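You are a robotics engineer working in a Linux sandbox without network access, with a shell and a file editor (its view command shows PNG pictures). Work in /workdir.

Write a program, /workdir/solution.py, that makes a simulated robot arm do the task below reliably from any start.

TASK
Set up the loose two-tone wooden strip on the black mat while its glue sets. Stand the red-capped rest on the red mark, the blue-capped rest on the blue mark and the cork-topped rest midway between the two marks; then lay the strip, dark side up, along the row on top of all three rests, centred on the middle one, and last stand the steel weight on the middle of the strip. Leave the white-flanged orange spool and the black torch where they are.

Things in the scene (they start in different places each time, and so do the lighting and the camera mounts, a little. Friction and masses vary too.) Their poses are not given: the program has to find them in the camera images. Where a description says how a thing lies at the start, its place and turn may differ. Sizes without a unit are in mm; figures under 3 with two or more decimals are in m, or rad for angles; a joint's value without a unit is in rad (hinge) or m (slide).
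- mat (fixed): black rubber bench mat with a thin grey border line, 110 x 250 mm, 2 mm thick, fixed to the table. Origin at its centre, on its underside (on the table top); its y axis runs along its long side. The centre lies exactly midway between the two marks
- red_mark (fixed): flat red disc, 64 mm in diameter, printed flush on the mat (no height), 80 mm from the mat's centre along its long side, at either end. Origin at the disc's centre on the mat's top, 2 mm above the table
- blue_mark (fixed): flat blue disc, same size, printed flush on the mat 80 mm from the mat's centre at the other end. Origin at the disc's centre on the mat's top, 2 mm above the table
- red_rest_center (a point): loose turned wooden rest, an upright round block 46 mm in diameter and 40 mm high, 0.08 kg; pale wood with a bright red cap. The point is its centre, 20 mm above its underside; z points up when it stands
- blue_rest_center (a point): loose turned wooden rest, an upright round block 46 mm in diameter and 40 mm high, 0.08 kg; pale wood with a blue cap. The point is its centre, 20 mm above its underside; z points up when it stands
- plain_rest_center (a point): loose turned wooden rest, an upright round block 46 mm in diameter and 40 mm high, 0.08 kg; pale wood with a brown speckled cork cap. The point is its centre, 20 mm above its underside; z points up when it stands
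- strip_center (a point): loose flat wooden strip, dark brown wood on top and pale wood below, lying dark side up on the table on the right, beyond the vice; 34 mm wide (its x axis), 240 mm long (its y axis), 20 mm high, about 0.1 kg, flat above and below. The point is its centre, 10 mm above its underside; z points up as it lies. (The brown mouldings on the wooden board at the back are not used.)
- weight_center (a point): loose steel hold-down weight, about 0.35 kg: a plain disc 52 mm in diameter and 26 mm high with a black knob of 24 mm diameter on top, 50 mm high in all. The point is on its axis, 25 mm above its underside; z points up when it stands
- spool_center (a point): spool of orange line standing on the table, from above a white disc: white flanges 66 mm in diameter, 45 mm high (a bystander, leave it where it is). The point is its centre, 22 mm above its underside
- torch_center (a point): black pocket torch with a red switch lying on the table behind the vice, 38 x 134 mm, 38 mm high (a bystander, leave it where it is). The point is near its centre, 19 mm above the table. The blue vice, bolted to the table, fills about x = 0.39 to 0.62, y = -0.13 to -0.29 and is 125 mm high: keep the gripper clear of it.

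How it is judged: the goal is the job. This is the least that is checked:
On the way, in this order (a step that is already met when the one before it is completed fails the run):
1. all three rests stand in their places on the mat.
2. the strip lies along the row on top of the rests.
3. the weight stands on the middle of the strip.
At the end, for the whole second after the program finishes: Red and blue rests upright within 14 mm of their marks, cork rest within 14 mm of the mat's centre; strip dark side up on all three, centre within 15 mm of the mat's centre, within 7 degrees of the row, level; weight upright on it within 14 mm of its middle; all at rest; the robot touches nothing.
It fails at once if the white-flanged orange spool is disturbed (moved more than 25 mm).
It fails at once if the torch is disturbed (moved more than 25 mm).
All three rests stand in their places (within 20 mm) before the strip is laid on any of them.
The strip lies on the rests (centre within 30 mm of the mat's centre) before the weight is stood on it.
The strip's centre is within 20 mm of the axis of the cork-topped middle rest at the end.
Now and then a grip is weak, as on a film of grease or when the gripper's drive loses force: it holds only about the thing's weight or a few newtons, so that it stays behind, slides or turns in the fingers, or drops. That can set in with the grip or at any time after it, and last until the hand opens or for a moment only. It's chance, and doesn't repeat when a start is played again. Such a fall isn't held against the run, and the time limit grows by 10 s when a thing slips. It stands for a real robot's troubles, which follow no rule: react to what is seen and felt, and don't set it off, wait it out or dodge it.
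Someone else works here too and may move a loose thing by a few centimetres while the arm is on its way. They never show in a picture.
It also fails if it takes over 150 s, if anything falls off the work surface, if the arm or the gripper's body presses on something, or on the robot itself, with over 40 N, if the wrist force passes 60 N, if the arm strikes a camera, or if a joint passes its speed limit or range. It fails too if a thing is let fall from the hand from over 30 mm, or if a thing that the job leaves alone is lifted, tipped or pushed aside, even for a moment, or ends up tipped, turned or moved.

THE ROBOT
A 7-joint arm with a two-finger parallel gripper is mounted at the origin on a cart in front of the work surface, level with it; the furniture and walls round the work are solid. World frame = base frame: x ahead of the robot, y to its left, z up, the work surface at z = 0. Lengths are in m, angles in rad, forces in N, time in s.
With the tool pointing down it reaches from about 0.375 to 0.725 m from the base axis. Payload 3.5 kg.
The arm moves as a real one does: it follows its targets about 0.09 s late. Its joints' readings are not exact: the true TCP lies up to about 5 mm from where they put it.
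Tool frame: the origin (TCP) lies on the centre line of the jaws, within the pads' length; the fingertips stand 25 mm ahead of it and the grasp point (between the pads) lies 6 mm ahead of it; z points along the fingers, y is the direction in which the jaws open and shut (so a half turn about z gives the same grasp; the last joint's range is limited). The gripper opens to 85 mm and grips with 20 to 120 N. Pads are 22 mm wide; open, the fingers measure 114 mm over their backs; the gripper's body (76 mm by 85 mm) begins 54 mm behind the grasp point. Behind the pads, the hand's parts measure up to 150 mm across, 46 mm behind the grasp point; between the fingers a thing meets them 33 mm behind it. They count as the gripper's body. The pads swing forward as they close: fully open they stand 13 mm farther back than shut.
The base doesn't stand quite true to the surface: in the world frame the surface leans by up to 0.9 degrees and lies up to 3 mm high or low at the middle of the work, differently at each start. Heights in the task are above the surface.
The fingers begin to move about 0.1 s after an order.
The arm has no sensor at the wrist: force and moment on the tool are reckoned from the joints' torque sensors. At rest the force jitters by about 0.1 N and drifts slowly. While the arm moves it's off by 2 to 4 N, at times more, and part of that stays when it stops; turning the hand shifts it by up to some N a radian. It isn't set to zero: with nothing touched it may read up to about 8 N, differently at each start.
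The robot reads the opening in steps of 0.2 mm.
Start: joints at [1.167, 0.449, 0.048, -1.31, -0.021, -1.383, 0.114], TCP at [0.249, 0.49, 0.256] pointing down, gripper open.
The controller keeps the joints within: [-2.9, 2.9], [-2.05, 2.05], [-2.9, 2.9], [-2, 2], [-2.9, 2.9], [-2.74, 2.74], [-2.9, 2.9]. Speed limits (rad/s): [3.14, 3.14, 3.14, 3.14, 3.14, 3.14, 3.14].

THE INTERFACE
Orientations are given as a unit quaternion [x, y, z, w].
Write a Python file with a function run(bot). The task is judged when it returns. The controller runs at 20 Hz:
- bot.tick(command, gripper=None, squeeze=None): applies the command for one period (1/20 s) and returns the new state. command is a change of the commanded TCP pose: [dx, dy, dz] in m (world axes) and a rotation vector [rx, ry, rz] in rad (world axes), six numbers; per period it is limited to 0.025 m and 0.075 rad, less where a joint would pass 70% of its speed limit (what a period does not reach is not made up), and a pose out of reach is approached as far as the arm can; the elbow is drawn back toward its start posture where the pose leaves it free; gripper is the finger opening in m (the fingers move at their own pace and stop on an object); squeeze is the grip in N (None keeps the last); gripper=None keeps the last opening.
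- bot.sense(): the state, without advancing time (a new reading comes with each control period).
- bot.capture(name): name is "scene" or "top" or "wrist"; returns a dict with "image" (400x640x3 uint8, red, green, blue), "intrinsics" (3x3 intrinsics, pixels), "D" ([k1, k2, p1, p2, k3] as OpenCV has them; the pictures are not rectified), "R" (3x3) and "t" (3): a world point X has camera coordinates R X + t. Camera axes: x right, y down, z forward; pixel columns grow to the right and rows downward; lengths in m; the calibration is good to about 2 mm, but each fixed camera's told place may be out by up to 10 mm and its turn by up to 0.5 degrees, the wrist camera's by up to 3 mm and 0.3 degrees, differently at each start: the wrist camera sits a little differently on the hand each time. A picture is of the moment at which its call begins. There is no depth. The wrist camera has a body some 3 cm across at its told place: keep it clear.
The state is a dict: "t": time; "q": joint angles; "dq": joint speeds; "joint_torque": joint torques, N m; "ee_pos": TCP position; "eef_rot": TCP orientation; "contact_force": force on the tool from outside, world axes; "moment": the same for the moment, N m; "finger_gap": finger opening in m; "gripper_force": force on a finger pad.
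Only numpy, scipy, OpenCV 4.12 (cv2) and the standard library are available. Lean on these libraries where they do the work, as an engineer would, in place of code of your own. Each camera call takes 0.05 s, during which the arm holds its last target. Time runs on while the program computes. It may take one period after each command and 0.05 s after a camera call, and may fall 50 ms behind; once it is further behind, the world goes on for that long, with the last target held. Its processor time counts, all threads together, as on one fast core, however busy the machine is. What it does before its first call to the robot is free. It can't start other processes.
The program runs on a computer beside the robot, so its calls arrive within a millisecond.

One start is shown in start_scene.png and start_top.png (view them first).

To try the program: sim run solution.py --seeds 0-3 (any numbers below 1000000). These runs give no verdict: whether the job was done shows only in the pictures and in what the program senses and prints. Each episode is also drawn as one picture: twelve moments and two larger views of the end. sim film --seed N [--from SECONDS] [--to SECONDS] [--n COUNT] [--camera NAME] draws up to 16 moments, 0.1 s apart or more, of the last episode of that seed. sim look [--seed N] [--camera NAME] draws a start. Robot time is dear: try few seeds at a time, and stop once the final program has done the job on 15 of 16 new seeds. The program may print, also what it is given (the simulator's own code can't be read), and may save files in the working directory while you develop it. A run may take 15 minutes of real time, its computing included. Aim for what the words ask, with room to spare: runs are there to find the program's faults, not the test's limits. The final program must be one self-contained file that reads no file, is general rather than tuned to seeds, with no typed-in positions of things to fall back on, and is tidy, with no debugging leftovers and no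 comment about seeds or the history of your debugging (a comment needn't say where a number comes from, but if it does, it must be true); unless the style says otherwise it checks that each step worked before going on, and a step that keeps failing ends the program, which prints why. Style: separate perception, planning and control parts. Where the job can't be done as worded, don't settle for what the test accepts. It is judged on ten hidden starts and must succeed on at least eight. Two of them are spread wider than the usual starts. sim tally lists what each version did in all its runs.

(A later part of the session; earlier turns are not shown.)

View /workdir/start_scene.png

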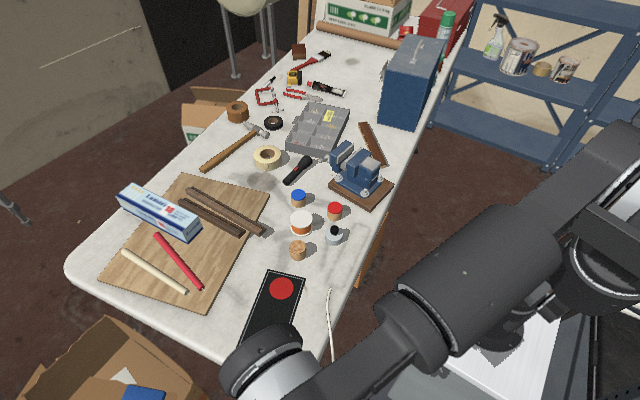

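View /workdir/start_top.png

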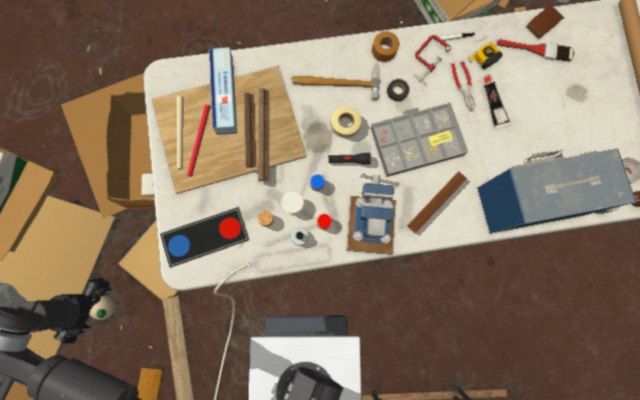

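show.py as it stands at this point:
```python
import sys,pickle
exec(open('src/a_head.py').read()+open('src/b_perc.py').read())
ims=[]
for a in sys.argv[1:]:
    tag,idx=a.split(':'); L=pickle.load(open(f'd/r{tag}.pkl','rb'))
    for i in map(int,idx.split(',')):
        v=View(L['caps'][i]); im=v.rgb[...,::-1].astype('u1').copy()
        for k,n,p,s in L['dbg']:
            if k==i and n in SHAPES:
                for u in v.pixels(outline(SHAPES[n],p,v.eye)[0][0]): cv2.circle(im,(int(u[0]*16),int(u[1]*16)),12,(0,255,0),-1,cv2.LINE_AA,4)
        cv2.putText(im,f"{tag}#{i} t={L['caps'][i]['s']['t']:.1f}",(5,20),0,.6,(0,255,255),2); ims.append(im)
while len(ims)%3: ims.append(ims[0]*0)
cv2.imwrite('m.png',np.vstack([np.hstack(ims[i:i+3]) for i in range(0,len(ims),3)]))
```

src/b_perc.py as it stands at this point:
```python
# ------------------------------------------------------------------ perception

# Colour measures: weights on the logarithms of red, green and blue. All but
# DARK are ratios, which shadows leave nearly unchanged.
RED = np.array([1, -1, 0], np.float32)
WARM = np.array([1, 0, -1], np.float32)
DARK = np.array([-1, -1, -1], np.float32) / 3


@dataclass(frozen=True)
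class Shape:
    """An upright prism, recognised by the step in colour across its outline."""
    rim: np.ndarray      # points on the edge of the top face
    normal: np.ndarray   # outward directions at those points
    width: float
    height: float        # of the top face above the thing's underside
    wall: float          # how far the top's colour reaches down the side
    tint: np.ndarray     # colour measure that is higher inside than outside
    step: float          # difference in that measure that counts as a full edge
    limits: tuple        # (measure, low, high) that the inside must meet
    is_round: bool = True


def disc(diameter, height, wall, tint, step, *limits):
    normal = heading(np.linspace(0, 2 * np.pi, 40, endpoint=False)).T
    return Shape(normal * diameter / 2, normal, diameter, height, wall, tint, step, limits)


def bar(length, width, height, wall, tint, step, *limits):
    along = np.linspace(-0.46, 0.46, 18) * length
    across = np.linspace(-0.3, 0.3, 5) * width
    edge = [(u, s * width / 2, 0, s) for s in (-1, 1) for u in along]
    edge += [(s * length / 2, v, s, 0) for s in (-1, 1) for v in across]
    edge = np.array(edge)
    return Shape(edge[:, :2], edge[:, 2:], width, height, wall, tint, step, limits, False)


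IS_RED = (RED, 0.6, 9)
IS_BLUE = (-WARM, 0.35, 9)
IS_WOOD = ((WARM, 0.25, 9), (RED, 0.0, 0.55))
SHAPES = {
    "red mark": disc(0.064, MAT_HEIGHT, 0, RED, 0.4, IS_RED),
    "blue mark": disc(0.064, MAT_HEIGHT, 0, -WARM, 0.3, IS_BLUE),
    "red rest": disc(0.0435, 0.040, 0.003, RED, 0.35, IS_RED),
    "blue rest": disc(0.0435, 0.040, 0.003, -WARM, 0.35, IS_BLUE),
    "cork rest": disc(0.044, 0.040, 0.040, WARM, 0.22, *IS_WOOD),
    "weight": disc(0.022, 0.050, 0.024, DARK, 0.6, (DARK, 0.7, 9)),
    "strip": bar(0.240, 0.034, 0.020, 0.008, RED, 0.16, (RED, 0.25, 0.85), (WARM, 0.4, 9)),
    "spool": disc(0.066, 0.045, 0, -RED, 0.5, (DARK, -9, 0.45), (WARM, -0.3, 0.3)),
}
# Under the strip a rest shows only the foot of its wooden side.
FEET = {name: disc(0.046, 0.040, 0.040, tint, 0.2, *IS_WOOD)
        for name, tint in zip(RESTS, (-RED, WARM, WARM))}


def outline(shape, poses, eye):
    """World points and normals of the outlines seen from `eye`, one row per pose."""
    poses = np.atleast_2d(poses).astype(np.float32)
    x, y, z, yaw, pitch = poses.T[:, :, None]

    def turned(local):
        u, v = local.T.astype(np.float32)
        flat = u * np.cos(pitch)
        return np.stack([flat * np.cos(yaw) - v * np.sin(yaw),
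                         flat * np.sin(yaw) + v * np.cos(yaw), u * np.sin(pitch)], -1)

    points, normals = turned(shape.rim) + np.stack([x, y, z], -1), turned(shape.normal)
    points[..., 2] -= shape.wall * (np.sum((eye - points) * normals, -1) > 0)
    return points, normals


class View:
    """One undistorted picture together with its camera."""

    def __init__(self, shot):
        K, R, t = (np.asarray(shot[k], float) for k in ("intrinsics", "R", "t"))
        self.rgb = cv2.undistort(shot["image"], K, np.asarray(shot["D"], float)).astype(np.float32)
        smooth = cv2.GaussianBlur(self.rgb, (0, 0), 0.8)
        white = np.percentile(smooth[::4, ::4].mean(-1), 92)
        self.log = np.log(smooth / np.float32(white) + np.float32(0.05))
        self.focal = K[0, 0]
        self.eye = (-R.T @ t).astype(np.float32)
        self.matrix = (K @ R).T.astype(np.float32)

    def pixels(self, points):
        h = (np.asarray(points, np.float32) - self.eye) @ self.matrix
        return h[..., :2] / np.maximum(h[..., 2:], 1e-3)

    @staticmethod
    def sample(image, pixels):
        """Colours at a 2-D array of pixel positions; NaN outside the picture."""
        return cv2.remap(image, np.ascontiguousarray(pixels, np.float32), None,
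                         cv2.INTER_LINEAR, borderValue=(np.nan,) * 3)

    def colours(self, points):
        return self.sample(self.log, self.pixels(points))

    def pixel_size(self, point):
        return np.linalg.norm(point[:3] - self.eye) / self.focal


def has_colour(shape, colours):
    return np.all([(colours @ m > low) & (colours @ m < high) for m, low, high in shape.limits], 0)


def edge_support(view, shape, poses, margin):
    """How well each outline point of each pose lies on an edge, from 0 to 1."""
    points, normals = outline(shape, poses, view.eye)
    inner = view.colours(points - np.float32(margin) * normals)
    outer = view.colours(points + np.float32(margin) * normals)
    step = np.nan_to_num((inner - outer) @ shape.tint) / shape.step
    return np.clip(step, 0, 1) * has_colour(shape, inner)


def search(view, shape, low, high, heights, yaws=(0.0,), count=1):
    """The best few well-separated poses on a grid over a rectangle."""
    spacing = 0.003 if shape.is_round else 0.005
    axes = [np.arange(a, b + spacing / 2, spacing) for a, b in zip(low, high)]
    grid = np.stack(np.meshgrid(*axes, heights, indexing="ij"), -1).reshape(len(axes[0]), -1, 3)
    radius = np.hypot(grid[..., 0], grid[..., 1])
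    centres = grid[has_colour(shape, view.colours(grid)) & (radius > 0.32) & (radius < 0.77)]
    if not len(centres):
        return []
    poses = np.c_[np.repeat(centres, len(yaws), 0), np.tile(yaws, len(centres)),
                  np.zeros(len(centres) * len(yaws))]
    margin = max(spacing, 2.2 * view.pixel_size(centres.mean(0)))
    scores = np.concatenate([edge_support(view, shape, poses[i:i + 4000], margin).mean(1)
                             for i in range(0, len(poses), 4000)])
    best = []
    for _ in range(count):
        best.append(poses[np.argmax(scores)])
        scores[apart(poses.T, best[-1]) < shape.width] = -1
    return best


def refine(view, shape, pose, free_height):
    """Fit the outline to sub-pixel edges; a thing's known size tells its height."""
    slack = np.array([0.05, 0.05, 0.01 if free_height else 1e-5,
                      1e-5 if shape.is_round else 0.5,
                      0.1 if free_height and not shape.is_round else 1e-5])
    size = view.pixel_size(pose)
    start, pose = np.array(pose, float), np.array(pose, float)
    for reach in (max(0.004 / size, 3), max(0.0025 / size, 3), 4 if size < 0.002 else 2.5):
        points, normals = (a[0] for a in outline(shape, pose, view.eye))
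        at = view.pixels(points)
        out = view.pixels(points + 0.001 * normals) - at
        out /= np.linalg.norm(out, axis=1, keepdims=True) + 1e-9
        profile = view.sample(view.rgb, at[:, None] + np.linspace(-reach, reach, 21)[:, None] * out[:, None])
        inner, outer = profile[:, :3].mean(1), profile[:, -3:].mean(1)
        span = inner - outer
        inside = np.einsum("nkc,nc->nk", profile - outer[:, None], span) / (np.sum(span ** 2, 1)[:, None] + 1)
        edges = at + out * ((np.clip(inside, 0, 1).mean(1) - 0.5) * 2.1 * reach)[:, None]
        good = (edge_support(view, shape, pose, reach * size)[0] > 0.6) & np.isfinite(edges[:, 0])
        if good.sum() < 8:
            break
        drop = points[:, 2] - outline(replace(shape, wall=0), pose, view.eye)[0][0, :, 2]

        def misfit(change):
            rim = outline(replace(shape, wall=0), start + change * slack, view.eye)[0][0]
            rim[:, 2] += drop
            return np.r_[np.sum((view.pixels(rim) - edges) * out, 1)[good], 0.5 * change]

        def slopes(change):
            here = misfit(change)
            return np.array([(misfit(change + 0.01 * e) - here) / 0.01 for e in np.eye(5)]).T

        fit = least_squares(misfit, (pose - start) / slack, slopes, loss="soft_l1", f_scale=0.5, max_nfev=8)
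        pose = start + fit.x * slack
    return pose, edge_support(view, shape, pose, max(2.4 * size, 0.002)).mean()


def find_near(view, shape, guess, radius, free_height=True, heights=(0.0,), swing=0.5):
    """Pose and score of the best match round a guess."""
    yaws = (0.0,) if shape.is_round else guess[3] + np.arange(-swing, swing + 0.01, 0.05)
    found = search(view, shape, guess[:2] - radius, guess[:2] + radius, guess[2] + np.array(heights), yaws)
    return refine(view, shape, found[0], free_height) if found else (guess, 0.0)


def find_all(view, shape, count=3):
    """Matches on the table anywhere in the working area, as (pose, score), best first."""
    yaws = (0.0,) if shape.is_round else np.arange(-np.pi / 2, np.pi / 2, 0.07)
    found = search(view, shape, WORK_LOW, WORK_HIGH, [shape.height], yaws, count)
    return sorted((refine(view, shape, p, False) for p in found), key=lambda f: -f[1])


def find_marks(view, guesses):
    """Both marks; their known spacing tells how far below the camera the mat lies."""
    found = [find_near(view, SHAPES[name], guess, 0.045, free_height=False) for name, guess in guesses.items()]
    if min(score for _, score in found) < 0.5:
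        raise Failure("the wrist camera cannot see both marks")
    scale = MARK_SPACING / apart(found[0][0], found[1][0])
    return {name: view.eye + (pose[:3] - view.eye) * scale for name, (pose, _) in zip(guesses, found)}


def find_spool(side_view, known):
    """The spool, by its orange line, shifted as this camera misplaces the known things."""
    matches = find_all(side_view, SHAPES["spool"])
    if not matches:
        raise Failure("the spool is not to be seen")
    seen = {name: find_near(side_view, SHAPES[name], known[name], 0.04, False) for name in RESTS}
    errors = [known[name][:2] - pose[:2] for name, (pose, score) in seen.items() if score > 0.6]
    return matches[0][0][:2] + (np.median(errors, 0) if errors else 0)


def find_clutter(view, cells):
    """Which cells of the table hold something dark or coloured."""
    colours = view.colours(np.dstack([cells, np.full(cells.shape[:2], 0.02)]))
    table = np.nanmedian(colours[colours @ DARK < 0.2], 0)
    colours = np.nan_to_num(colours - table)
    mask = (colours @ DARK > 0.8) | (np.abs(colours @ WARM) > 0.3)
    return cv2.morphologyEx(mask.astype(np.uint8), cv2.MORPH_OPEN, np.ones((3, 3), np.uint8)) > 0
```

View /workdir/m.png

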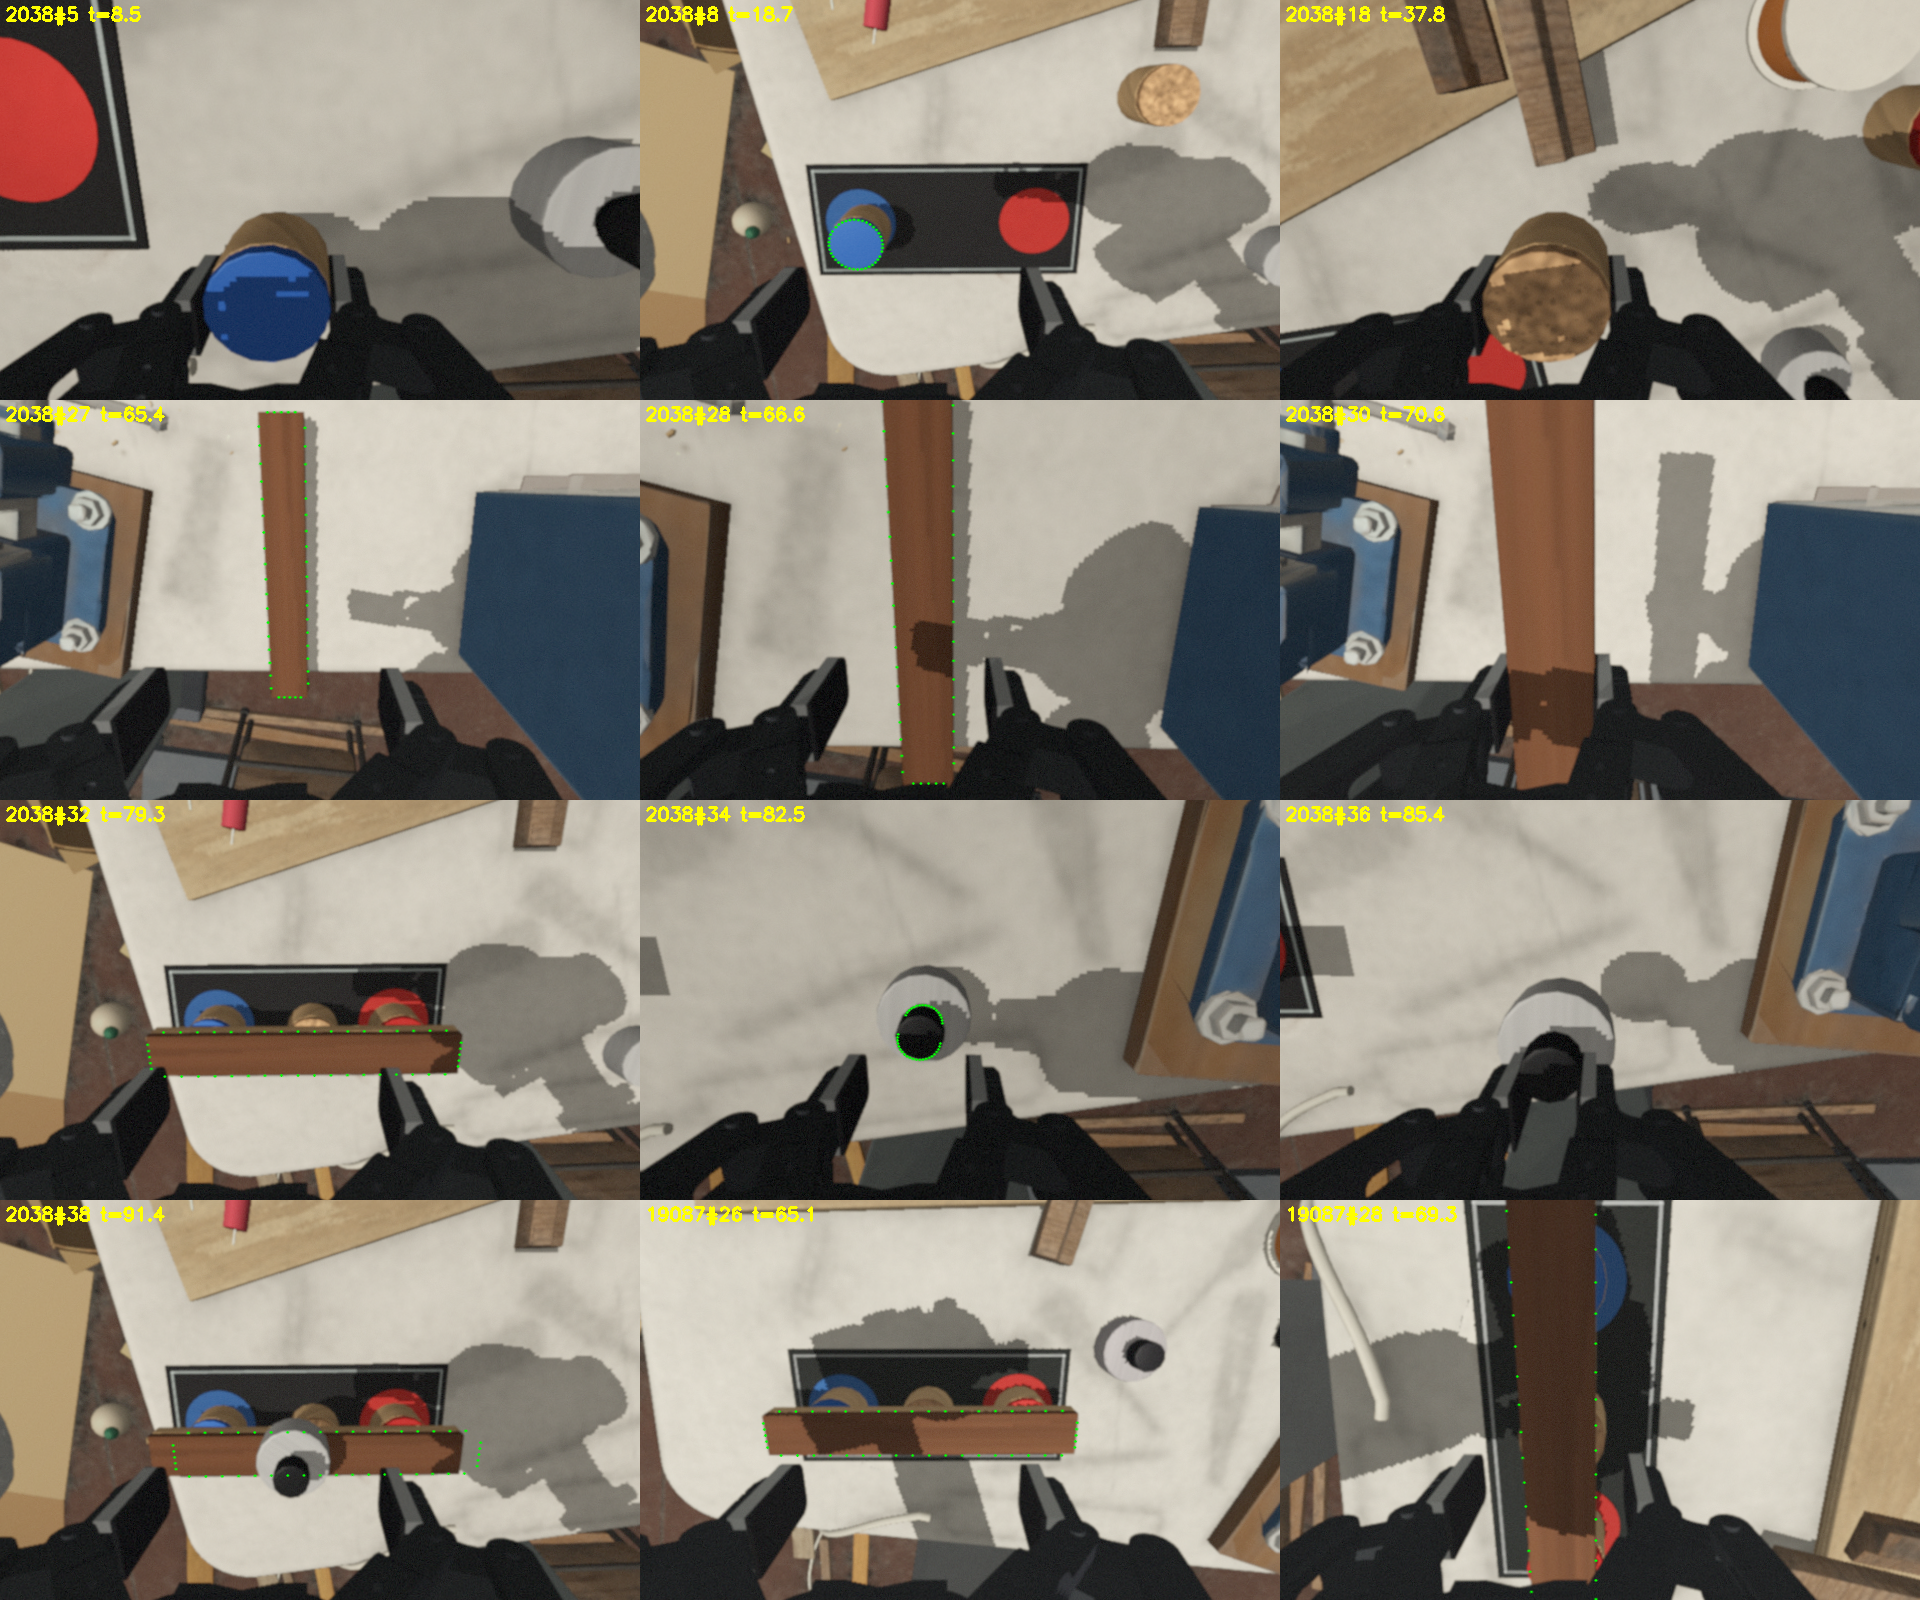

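```bash
cd /workdir; cat > t2.py <<'E'
import pickle
exec(open('src/a_head.py').read()+open('src/b_perc.py').read())
np.set_printoptions(precision=1,suppress=True,linewidth=150)
L=pickle.load(open('d/r2038.pkl','rb'))
for i,c in enumerate(L['caps']):
    if c['name']=='wrist' and i<20:
        R=Rotation.from_quat(c['s']['eef_rot']).as_matrix()
        print(i,c['s']['t'],c['s']['ee_pos']*1e3,1e3*R.T@(-c['R'].T@c['t']-c['s']['ee_pos']),1e3*Rotation.from_matrix(R.T@c['R'].T).as_rotvec())
for s in L['ticks']:
    if 12<s['t']<17: print(round(s['t'],2),s['ee_pos']*1e3,s['contact_force'],round(s['finger_gap']*1e3,1),round(s['gripper_force'],1))
def c(i,x,y): return cv2.resize(L['caps'][i]['image'][y-70:y+70,x-70:x+70,::-1],None,fx=4,fy=4,interpolation=cv2.INTER_CUBIC)
cv2.imwrite('m2.png',(255*(np.hstack([c(34,282,220),c(36,275,250),c(38,290,260)])/255)**.6).astype('u1'))
E
python3 t2.py
```

View /workdir/m2.png

```text
2 4.025 [507.7 309.3 200.3] [  75.5   19.  -115.8] [-239.1 -238.2 1557.5]
3 5.375 [396.5 117.1 155.2] [  75.5   19.4 -115.8] [-239.2 -238.4 1558.2]
4 6.225 [399.  121.5  90.3] [  75.5   19.  -116. ] [-238.9 -238.1 1557.5]
5 8.475 [398.8 121.1  31.1] [  75.5   19.1 -115.9] [-239.  -238.2 1557.6]
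6 9.225 [397.7 120.8 101.6] [  75.5   19.1 -115.6] [-238.8 -238.4 1557.7]
7 11.825 [458.7 380.1 102.7] [  75.4   19.1 -115.8] [-238.9 -238.  1557.7]
8 18.725 [506.2 310.  200.4] [  75.4   19.  -115.9] [-239.  -238.2 1557.5]
9 20.425 [454.  374.9 156.2] [  75.5   19.1 -116. ] [-238.8 -238.4 1557.7]
10 21.325 [455.3 377.5  91. ] [  75.5   19.1 -115.9] [-238.9 -238.3 1557.6]
11 23.375 [457.  376.1  40.8] [  75.5   19.1 -115.9] [-239.  -238.3 1557.6]
12 24.075 [456.2 375.3 101.6] [  75.5   19.  -115.7] [-238.7 -238.4 1557.4]
13 25.825 [458.6 379.8 102.3] [  75.5   19.1 -115.7] [-239.  -237.7 1557.7]
14 32.375 [506.5 310.2 201.1] [  75.4   19.  -115.9] [-238.9 -238.2 1557.4]
15 33.925 [571.1 132.1 154.8] [  75.5   19.  -115.9] [-238.8 -238.1 1557.5]
16 34.775 [571.3 135.6  90.4] [  75.5   19.1 -115.9] [-239.  -238.2 1557.5]
17 37.025 [571.1 136.8  31. ] [  75.5   19.1 -115.9] [-239.  -238.2 1557.6]
18 37.775 [569.9 136.7 101.9] [  75.5   19.1 -115.7] [-238.9 -237.9 1557.6]
19 40.075 [458.5 300.4 102.9] [  75.4   19.1 -115.8] [-239.  -238.  1557.6]
12.03 [458.7 380.3 103.6] [-1.3 -2.  -5.3] 44.5 40.9
12.07 [458.7 380.3 103.7] [-1.2 -2.1 -5.5] 44.5 40.9
12.12 [458.7 380.3 103.4] [-1.4 -1.7 -5.6] 44.5 40.9
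12.18 [458.7 380.3 102.6] [-1.3 -1.4 -5.2] 44.5 40.9
12.22 [458.7 380.3 101.3] [-1.1 -1.6 -5. ] 44.5 40.9
12.28 [458.6 380.3  99.9] [-1.2 -1.6 -4.6] 44.5 40.9
12.32 [458.7 380.3  98.6] [-1.1 -1.9 -4.5] 44.5 40.9
12.38 [458.7 380.3  97.3] [-1.1 -1.3 -4. ] 44.5 40.9
12.43 [458.7 380.4  96.1] [-1.4 -1.7 -4.4] 44.5 40.9
12.47 [458.8 380.4  94.9] [-1.5 -1.5 -4.3] 44.5 40.9
12.53 [458.9 380.5  93.7] [-1.2 -1.8 -4.5] 44.5 40.9
12.57 [458.9 380.6  92.4] [-1.7 -1.4 -4.4] 44.5 40.9
12.62 [458.9 380.6  90.8] [-2.4 -1.6 -4.2] 44.5 40.9
12.68 [458.9 380.5  89.1] [-2.4 -2.1 -3.7] 44.5 40.9
12.72 [458.8 380.5  87.3] [-1.5 -2.1 -3.9] 44.5 40.9
12.78 [458.8 380.4  85.6] [-2.  -0.8 -4. ] 44.5 40.9
12.82 [458.7 380.4  83.9] [-3.  -1.4 -3.9] 44.5 40.9
12.88 [458.7 380.3  82.2] [-2.9 -1.4 -3.8] 44.5 40.9
12.93 [458.7 380.3  80.6] [-2.4 -2.1 -3.8] 44.5 40.9
12.97 [458.7 380.3  79. ] [-2.4 -1.1 -4.4] 44.5 40.9
13.03 [458.6 380.3  77.4] [-1.8 -1.1 -4.5] 44.5 40.9
13.07 [458.6 380.3  75.8] [-1.5 -1.4 -4.6] 44.5 40.9
13.12 [458.6 380.3  74.3] [-2.2 -1.7 -4.3] 44.5 40.9
13.18 [458.6 380.3  72.8] [-2.4 -1.6 -3.8] 44.5 40.9
13.22 [458.6 380.3  71.3] [-2.7 -1.3 -4.2] 44.5 40.9
13.28 [458.6 380.2  69.7] [-2.4 -1.  -4. ] 44.5 40.9
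13.32 [458.6 380.2  68.2] [-2.1 -1.3 -3.9] 44.5 40.9
13.38 [458.6 380.2  66.7] [-2.  -1.7 -3.9] 44.5 40.9
13.43 [458.6 380.2  65.2] [-2.6 -2.2 -4.3] 44.5 40.9
13.47 [458.6 380.2  63.7] [-2.9 -1.6 -4.2] 44.5 40.9
13.53 [458.6 380.2  62.2] [-2.9 -1.3 -3.8] 44.5 40.9
13.57 [458.6 380.2  60.7] [-2.7 -1.2 -4.3] 44.5 40.9
13.62 [458.6 380.2  59.2] [-1.5 -0.6 -4.8] 44.5 40.9
13.68 [458.6 380.2  57.7] [-0.7 -0.6 -4.6] 44.5 40.9
13.72 [458.6 380.2  56.2] [-1.6 -0.7 -5.4] 44.5 40.9
13.78 [458.6 380.2  54.7] [-0.9 -0.8 -5.3] 44.5 40.9
13.82 [458.6 380.2  53.2] [-0.5 -1.4 -5.2] 44.5 40.9
13.88 [458.6 380.2  51.7] [-0.8 -1.1 -5. ] 44.5 40.9
13.93 [458.6 380.2  50.2] [-0.6 -1.3 -5.2] 44.5 40.9
13.97 [458.6 380.2  48.7] [-1.2 -0.7 -5.5] 44.5 40.9
14.03 [458.6 380.2  47.2] [-2.  -1.2 -5.3] 44.5 40.9
14.07 [458.6 380.2  45.7] [-1.7 -0.8 -5.2] 44.5 40.9
14.12 [458.6 380.2  44.2] [-1.4 -0.4 -5.1] 44.5 40.9
14.18 [458.6 380.2  42.7] [-0.4 -0.8 -4.8] 44.5 40.9
14.22 [458.6 380.2  41.3] [-0.9 -0.3 -5. ] 44.5 40.9
14.28 [458.5 380.2  40.2] [-1.2 -0.9 -5.6] 44.5 40.9
14.32 [458.6 380.2  39.4] [-1.1  0.  -4.9] 44.5 40.9
14.38 [458.6 380.2  38.7] [-1.2 -0.7 -4.6] 44.5 40.9
14.43 [458.6 380.2  38. ] [-1.1 -0.4 -4.7] 44.5 40.9
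14.47 [458.6 380.3  37.3] [-1.1 -0.6 -4.7] 44.5 40.9
14.53 [458.6 380.2  36.6] [-1.3 -0.5 -4.7] 44.5 40.9
14.57 [458.6 380.2  36. ] [-1.5  0.3  2.9] 44.7 41.8
14.62 [458.6 380.2  36. ] [-1.6  0.7  4. ] 44.7 41.8
14.68 [458.6 380.2  35.9] [-1.7  0.8  6.1] 44.7 42.0
14.72 [458.7 380.2  35.9] [-1.7  0.8  8.9] 44.7 42.4
14.78 [458.6 380.4  35. ] [-1.5  0.9 -4.8] 50.5 0.0
14.82 [458.3 380.   34.7] [-1.8 -0.3 -4.1] 57.8 0.0
14.88 [458.2 379.8  34.5] [-1.7 -0.1 -3.7] 65.1 0.0
14.93 [458.1 379.7  34.3] [-1.8 -0.  -4.2] 67.9 0.0
14.97 [458.1 379.7  34.5] [-1.8  0.1 -4.1] 67.9 0.0
15.03 [458.2 379.8  34.8] [-2.3 -0.  -4.6] 67.9 0.0
15.07 [458.4 380.   35.6] [-2.3  0.6 -5.6] 67.9 0.0
15.12 [458.2 379.8  38. ] [-3.1 -0.3 -6.8] 67.9 0.0
15.18 [457.1 378.8  43.1] [-3.1 -1.2 -7.7] 67.9 0.0
15.22 [456.4 378.1  51.6] [-1.5 -0.8 -7.1] 67.9 0.0
15.28 [456.7 378.3  61.5] [-1.7 -1.4 -7.6] 67.9 0.0
15.32 [457.3 378.7  70.5] [-2.2 -0.  -5. ] 67.9 0.0
15.38 [457.8 379.2  76.9] [-1.2 -0.4 -4.7] 67.9 0.0
15.43 [458.1 379.5  80. ] [-0.6 -0.7 -4.6] 67.9 0.0
15.47 [458.  379.6  80.7] [-1.4 -0.6 -4.5] 67.9 0.0
15.53 [457.9 379.6  80.7] [-1.4 -0.5 -5. ] 67.9 0.0
15.57 [457.8 379.6  81.1] [-1.7 -0.3 -5.7] 73.7 0.0
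15.62 [457.6 379.4  83.1] [-1.8 -0.4 -7.2] 80.4 0.0
15.68 [457.5 379.4  88.3] [-1.  -0.9 -7.9] 84.8 0.0
15.72 [457.7 379.5  97.1] [-2.2 -1.9 -8.1] 85.0 0.0
15.78 [458.  379.7 108.5] [-2.1 -0.8 -7.8] 85.0 0.0
15.82 [458.4 380.  120.9] [-2.4  0.5 -6.7] 85.0 0.0
15.88 [458.8 380.3 132.5] [-1.6  0.  -5.1] 85.0 0.0
15.93 [459.1 380.5 141.8] [-2.6  0.1 -4.6] 85.0 0.0
15.97 [459.2 380.4 147.5] [-1.9 -0.9 -4.2] 85.0 0.0
16.02 [459.2 380.1 150. ] [-2.4 -0.9 -4.5] 85.0 0.0
16.07 [459.1 379.6 150.6] [-2.7 -0.6 -5.2] 85.0 0.0
16.12 [459.4 379.2 151. ] [-2.7 -0.2 -5.7] 85.0 0.0
16.18 [460.  378.7 151.6] [-1.7 -0.1 -5.4] 85.0 0.0
16.23 [460.9 378.  152.4] [-1.9 -1.3 -6. ] 85.0 0.0
16.27 [461.9 377.2 153.5] [-1.6 -1.  -6.8] 85.0 0.0
16.32 [462.9 376.  154.6] [-2.7  0.2 -6.8] 85.0 0.0
16.38 [463.9 374.5 155.6] [-2.5  0.  -6.7] 85.0 0.0
16.43 [465.1 372.8 156.9] [-1.9  0.8 -6.9] 85.0 0.0
16.48 [466.4 370.9 158.2] [-1.5 -0.2 -5.7] 85.0 0.0
16.52 [467.9 368.7 159.7] [-2.4 -0.9 -6.4] 85.0 0.0
16.57 [469.4 366.4 161.4] [-4.1  0.9 -5.5] 85.0 0.0
16.62 [471.1 363.9 163.1] [-3.6  0.1 -7. ] 85.0 0.0
16.68 [472.9 361.3 165. ] [-2.  -0.4 -6.7] 85.0 0.0
16.73 [474.8 358.5 167. ] [-2.8 -1.  -6.6] 85.0 0.0
16.77 [476.7 355.7 169. ] [-3.2 -0.5 -6.4] 85.0 0.0
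16.82 [478.7 352.7 171.1] [-3.4 -0.7 -5.8] 85.0 0.0
16.88 [480.7 349.7 173.2] [-2.6 -0.7 -5.9] 85.0 0.0
16.93 [482.8 346.7 175.4] [-3.3 -1.  -4.8] 85.0 0.0
16.98 [484.9 343.6 177.5] [-1.5 -0.2 -7.4] 85.0 0.0
```

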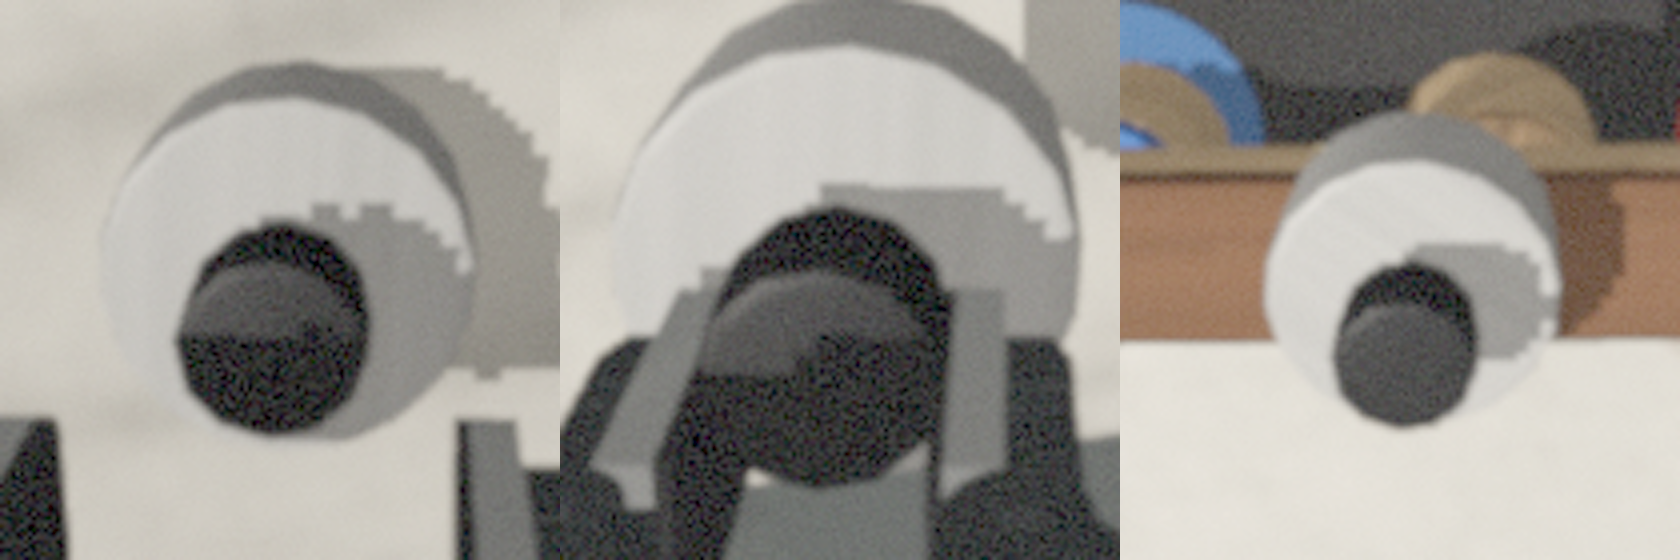

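```bash
cd /workdir; mkdir -p s; cat > p3.py <<'E'
import pickle
def run(bot):
    tag='%d'%(abs(bot.sense()['contact_force'][0])*1e4); print(tag)
    pickle.dump([bot.capture('top'),bot.capture('scene')],open(f's/{tag}.pkl','wb'))
E
sim run p3.py --seeds 10-33 | grep -E '^seed.*ran|^    [0-9]' | awk '/^seed/{s=$2} /^    /{printf "%s%s ",s,$1}'
python3 - <<'E'
s=open('src/b_perc.py').read()
s=s.replace('''    is_round: bool = True


def disc(diameter, height, wall, tint, step, *limits):
    normal = heading(np.linspace(0, 2 * np.pi, 40, endpoint=False)).T
    return Shape(normal * diameter / 2, normal, diameter, height, wall, tint, step, limits)
''','''    is_round: bool = True


def disc(diameter, height, wall, tint, step, *limits, arc=np.pi):
    """A round thing, or only the arc of it to either side of the direction of the camera."""
    normal = heading(np.linspace(-arc, arc, 41)[:-1] + arc / 40).T
    return Shape(normal * diameter / 2, normal, diameter, height, wall, tint, step, limits)
''')
s=s.replace('''    x, y, z, yaw, pitch = poses.T[:, :, None]
''','''    x, y, z, yaw, pitch = poses.T[:, :, None]
    if shape.is_round:
        yaw, pitch = np.arctan2(eye[1] - y, eye[0] - x), 0 * pitch
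''')
s=s.replace('''disc(0.022, 0.050, 0.024, DARK''','''disc(0.023, 0.050, 0.013, DARK''')
s=s.replace('''0, -RED, 0.5, (DARK, -9, 0.45), (WARM, -0.3, 0.3)),''','''0, -WARM, 0.7, (DARK, -9, 0.45), (WARM, -0.3, 0.3), arc=1.1),''')
s=s.replace('''tint, 0.2, *IS_WOOD)
        for name, tint in zip(RESTS, (-RED, WARM, WARM))}''','''tint, 0.25, *IS_WOOD, arc=1.1)
        for name, tint in zip(RESTS, (-RED, WARM, WARM))}
# From close by, only the long edges of the strip's middle are in the picture.
IN_MIDDLE = (np.abs(SHAPES["strip"].rim[:, 0] - 0.03) < 0.06)
STRIP_MIDDLE = replace(SHAPES["strip"], rim=SHAPES["strip"].rim[IN_MIDDLE], normal=SHAPES["strip"].normal[IN_MIDDLE])''')
s=s.replace('np.linspace(-0.46, 0.46, 18)','np.linspace(-0.47, 0.47, 24)').replace('np.linspace(-0.3, 0.3, 5) * width','np.linspace(-0.3, 0.3, 7) * width')
a=s.index('def search('); b=s.index('def refine(')
s=s[:a]+'''def grid(low, high, spacing):
    return np.stack(np.meshgrid(*(np.arange(a, b + spacing / 2, spacing) for a, b in zip(low, high)),
                                indexing="ij"), -1)


def search(view, shape, centres, yaws, spacing, count=1):
    """The best few well-separated poses among all centres and yaws."""
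    poses = np.c_[np.repeat(centres, len(yaws), 0), np.tile(yaws, len(centres)),
                  np.zeros(len(centres) * len(yaws))]
    margin = max(spacing, 2.2 * view.pixel_size(centres.mean(0)))
    scores = np.concatenate([edge_support(view, shape, poses[i:i + 2000], margin).mean(1)
                             for i in range(0, len(poses), 2000)])
    best = []
    for _ in range(count):
        best.append(poses[np.argmax(scores)])
        scores[apart(poses.T, best[-1]) < shape.width] = -1
    return best


'''+s[b:]
a=s.index('def find_near('); b=s.index('def find_marks(')
s=s[:a]+'''def find_near(view, shape, guess, radius, free_height=True, heights=(0.0,), swing=0.5):
    """Pose and score of the best match round a guess."""
    spacing = 0.003 if shape.is_round or radius < 0.02 else 0.005
    places = grid(guess[:2] - radius, guess[:2] + radius, spacing).reshape(-1, 2)
    centres = np.concatenate([np.c_[places, np.full(len(places), guess[2] + h)] for h in heights])
    yaws = [0.0] if shape.is_round else guess[3] + np.arange(-swing, swing + 0.01, 0.05)
    pose, score = refine(view, shape, search(view, shape, centres, yaws, spacing)[0], free_height)
    if shape is STRIP_MIDDLE:  # long edges say nothing about the place along them
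        axis = np.r_[heading(pose[3]), np.tan(pose[4])]
        pose[:3] += axis * ((guess - pose)[:2] @ axis[:2])
    return pose, score


def find_all(view, shape, count=5):
    """Matches on the table anywhere within the arm's reach, as (pose, score), best first."""
    spacing = 0.003 if shape.is_round else 0.006
    places = grid(WORK_LOW, WORK_HIGH, spacing)
    centres = np.dstack([places, np.full(places.shape[:2], shape.height)])
    distance = np.linalg.norm(places, axis=-1)
    centres = centres[has_colour(shape, view.colours(centres)) & (distance > 0.34) & (distance < 0.77)]
    if not len(centres):
        return []
    yaws = [0.0] if shape.is_round else np.arange(-np.pi / 2, np.pi / 2, 0.08)
    found = search(view, shape, centres, yaws, spacing, count)
    return sorted((refine(view, shape, p, False) for p in found), key=lambda f: -f[1])


'''+s[b:]
open('src/b_perc.py','w').write(s)
E
cat > t3.py <<'E'
exec(open('src/a_head.py').read()+open('src/b_perc.py').read())
import pickle,time,glob
np.set_printoptions(precision=0,suppress=True)
ims=[]
RING=disc(0.066,0.045,0,-DARK,0.06,(DARK,-9,.3),(WARM,-.3,.3))
for f in sorted(glob.glob('s/*.pkl')):
    top,side=[View(c) for c in pickle.load(open(f,'rb'))]
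    out=f[2:-4].ljust(6); t0=time.time();K={}
    im=top.rgb[...,::-1].astype('u1').copy(); im=cv2.resize(im,None,fx=1.5,fy=1.5)
    for n,sh in SHAPES.items():
        r=find_all(side if n=='spool' else top,sh); K[n]=r[0][0]
        r=[r[0]]+[x for x in r[1:] if apart(x[0],r[0][0])>.02]+[(0,0)]
        out+=' %s %.2f/%.2f'%(n[0]+n[-4],r[0][1],r[1][1])
        if n=='spool':
            K[n][:2]=find_spool(side,K); p,s=find_near(top,RING,K[n],.025,False); out+=' ring %.2f %s'%(s,(p-K[n])[:2]*1e3); sh=RING
        for u in top.pixels(outline(sh,K[n],top.eye)[0][0])[::3]: cv2.circle(im,(int((u[0]*1.5+.25)*16),int((u[1]*1.5+.25)*16)),12,(0,255,0),-1,cv2.LINE_AA,4)
    print(out,'%.1fs'%(time.time()-t0),K['strip'][[0,1,3]]*1e3)
    ims.append(im[190:430,220:760])
cv2.imwrite('m.png',np.vstack([np.hstack(ims[i:i+3]) for i in range(0,len(ims),3)]))
E
OMP_NUM_THREADS=1 python3 t3.py
```

View /workdir/m.png

```text
10:18754 11:29428 12:30577 13:21722 14:25251 15:82 16:26796 17:42196 18:20402 19:21910 20:41278 21:35045 22:11345 23:44967 24:5600 25:15402 26:18675 27:5835 28:33053 29:29132 30:17306 31:36404 32:21925 33:7049 11345  rm 1.00/0.35 bm 1.00/0.39 rr 1.00/0.62 br 1.00/0.82 cr 1.00/0.83 wi 1.00/0.91 st 1.00/0.66 sp 0.55/0.39 ring 1.00 [ 6. -1.] 1.1s [ 528. -415.   98.]
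15402  rm 1.00/0.38 bm 1.00/0.35 rr 1.00/0.61 br 1.00/0.62 cr 1.00/0.73 wi 1.00/0.79 st 0.98/0.05 sp 0.69/0.46 ring 1.00 [2. 0.] 1.3s [ 503. -400.  142.]
17306  rm 1.00/0.38 bm 1.00/0.38 rr 1.00/0.91 br 1.00/0.62 cr 1.00/0.71 wi 1.00/0.86 st 1.00/0.05 sp 0.68/0.60 ring 1.00 [2. 3.] 1.4s [ 502. -415. -107.]
18675  rm 1.00/0.38 bm 1.00/0.38 rr 1.00/0.66 br 1.00/0.59 cr 1.00/0.69 wi 1.00/0.87 st 1.00/0.69 sp 0.68/0.36 ring 0.97 [ 6. -0.] 1.1s [ 506. -408. -524.]
18754  rm 1.00/0.35 bm 1.00/0.35 rr 1.00/0.61 br 1.00/0.61 cr 1.00/0.85 wi 1.00/0.90 st 0.97/0.09 sp 0.51/0.39 ring 1.00 [ 2. -3.] 1.5s [ 505. -412.   51.]
20402  rm 1.00/0.38 bm 1.00/0.38 rr 1.00/0.68 br 1.00/0.61 cr 1.00/0.90 wi 1.00/0.89 st 1.00/0.61 sp 0.57/0.35 ring 0.97 [4. 4.] 1.5s [ 558. -396. -906.]
21722  rm 1.00/0.38 bm 1.00/0.35 rr 1.00/0.61 br 1.00/0.61 cr 1.00/0.73 wi 1.00/0.84 st 1.00/0.09 sp 0.71/0.51 ring 1.00 [ 4. -1.] 1.3s [ 535. -395.   20.]
21910  rm 1.00/0.40 bm 1.00/0.35 rr 1.00/0.63 br 1.00/0.60 cr 1.00/0.71 wi 1.00/0.87 st 1.00/0.16 sp 0.68/0.53 ring 1.00 [ 4. -0.] 1.3s [ 513. -407.   12.]
21925  rm 1.00/0.38 bm 1.00/0.43 rr 1.00/0.88 br 1.00/0.82 cr 1.00/0.70 wi 1.00/0.90 st 1.00/0.02 sp 0.72/0.58 ring 0.85 [5. 1.] 1.2s [ 518. -387.  207.]
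25251  rm 1.00/0.43 bm 1.00/0.40 rr 1.00/0.68 br 1.00/0.59 cr 1.00/0.85 wi 1.00/0.93 st 1.00/0.16 sp 0.49/0.35 ring 1.00 [3. 1.] 1.6s [ 548. -387.  135.]
26796  rm 1.00/0.38 bm 1.00/0.53 rr 1.00/0.65 br 1.00/0.84 cr 1.00/0.69 wi 1.00/0.89 st 1.00/0.39 sp 0.72/0.61 ring 0.84 [6. 0.] 1.1s [ 499. -409.  154.]
29132  rm 1.00/0.40 bm 1.00/0.36 rr 1.00/0.87 br 1.00/0.73 cr 1.00/0.84 wi 1.00/0.99 st 1.00/0.46 sp 0.72/0.51 ring 1.00 [2. 2.] 1.5s [ 519. -403. -221.]
29428  rm 1.00/0.38 bm 1.00/0.54 rr 1.00/0.70 br 1.00/0.78 cr 1.00/0.78 wi 1.00/0.90 st 0.98/0.69 sp 0.69/0.42 ring 0.98 [ 1. -0.] 1.6s [ 511. -418.  197.]
30577  rm 1.00/0.40 bm 1.00/0.48 rr 1.00/0.66 br 1.00/0.86 cr 1.00/0.90 wi 1.00/0.89 st 1.00/0.71 sp 0.66/0.37 ring 0.95 [2. 0.] 1.4s [ 577. -419. -778.]
33053  rm 1.00/0.38 bm 1.00/0.50 rr 1.00/0.85 br 1.00/0.84 cr 1.00/0.73 wi 1.00/0.90 st 1.00/0.38 sp 0.44/0.37 ring 0.99 [6. 1.] 1.4s [ 543. -377.  -77.]
35045  rm 1.00/0.38 bm 1.00/0.38 rr 1.00/0.62 br 1.00/0.59 cr 1.00/0.74 wi 1.00/0.84 st 1.00/0.00 sp 0.70/0.56 ring 0.96 [ 3. -1.] 1.3s [ 519. -393.   28.]
36404  rm 1.00/0.32 bm 1.00/0.51 rr 1.00/0.62 br 1.00/0.84 cr 1.00/0.89 wi 1.00/0.88 st 1.00/0.71 sp 0.42/0.31 ring 1.00 [3. 2.] 1.1s [ 521. -381. -572.]
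41278  rm 1.00/0.40 bm 1.00/0.38 rr 1.00/0.88 br 1.00/0.60 cr 1.00/0.75 wi 1.00/0.94 st 0.44/0.40 sp 0.73/0.42 ring 1.00 [ 3. -2.] 1.3s [  403.  -257. -1657.]
42196  rm 1.00/0.38 bm 1.00/0.35 rr 1.00/0.62 br 1.00/0.58 cr 1.00/0.67 wi 1.00/0.83 st 1.00/0.55 sp 0.72/0.57 ring 1.00 [3. 0.] 1.2s [ 506. -381. -136.]
44967  rm 1.00/0.40 bm 1.00/0.45 rr 1.00/0.86 br 1.00/0.64 cr 1.00/0.84 wi 1.00/0.99 st 1.00/0.65 sp 0.69/0.40 ring 1.00 [ 1. -2.] 2.1s [ 540. -400.  170.]
5600   rm 1.00/0.30 bm 1.00/0.45 rr 1.00/0.64 br 1.00/0.63 cr 1.00/0.65 wi 1.00/0.89 st 1.00/0.42 sp 0.74/0.62 ring 0.60 [3. 2.] 1.1s [ 521. -399.  -87.]
5835   rm 1.00/0.43 bm 1.00/0.48 rr 1.00/0.94 br 1.00/0.85 cr 1.00/0.70 wi 1.00/0.91 st 1.00/0.02 sp 0.71/0.55 ring 1.00 [5. 2.] 1.6s [ 529. -417. -229.]
7049   rm 1.00/0.40 bm 1.00/0.47 rr 1.00/0.64 br 1.00/0.84 cr 1.00/0.74 wi 1.00/0.91 st 1.00/0.55 sp 0.54/0.36 ring 0.98 [ 4. -1.] 1.5s [ 527. -402. -563.]
82     rm 1.00/0.32 bm 1.00/0.38 rr 1.00/0.60 br 1.00/0.59 cr 1.00/0.65 wi 0.85/0.74 st 1.00/0.00 sp 0.71/0.57 ring 0.86 [8. 1.] 1.0s [ 512. -394. -127.]
```

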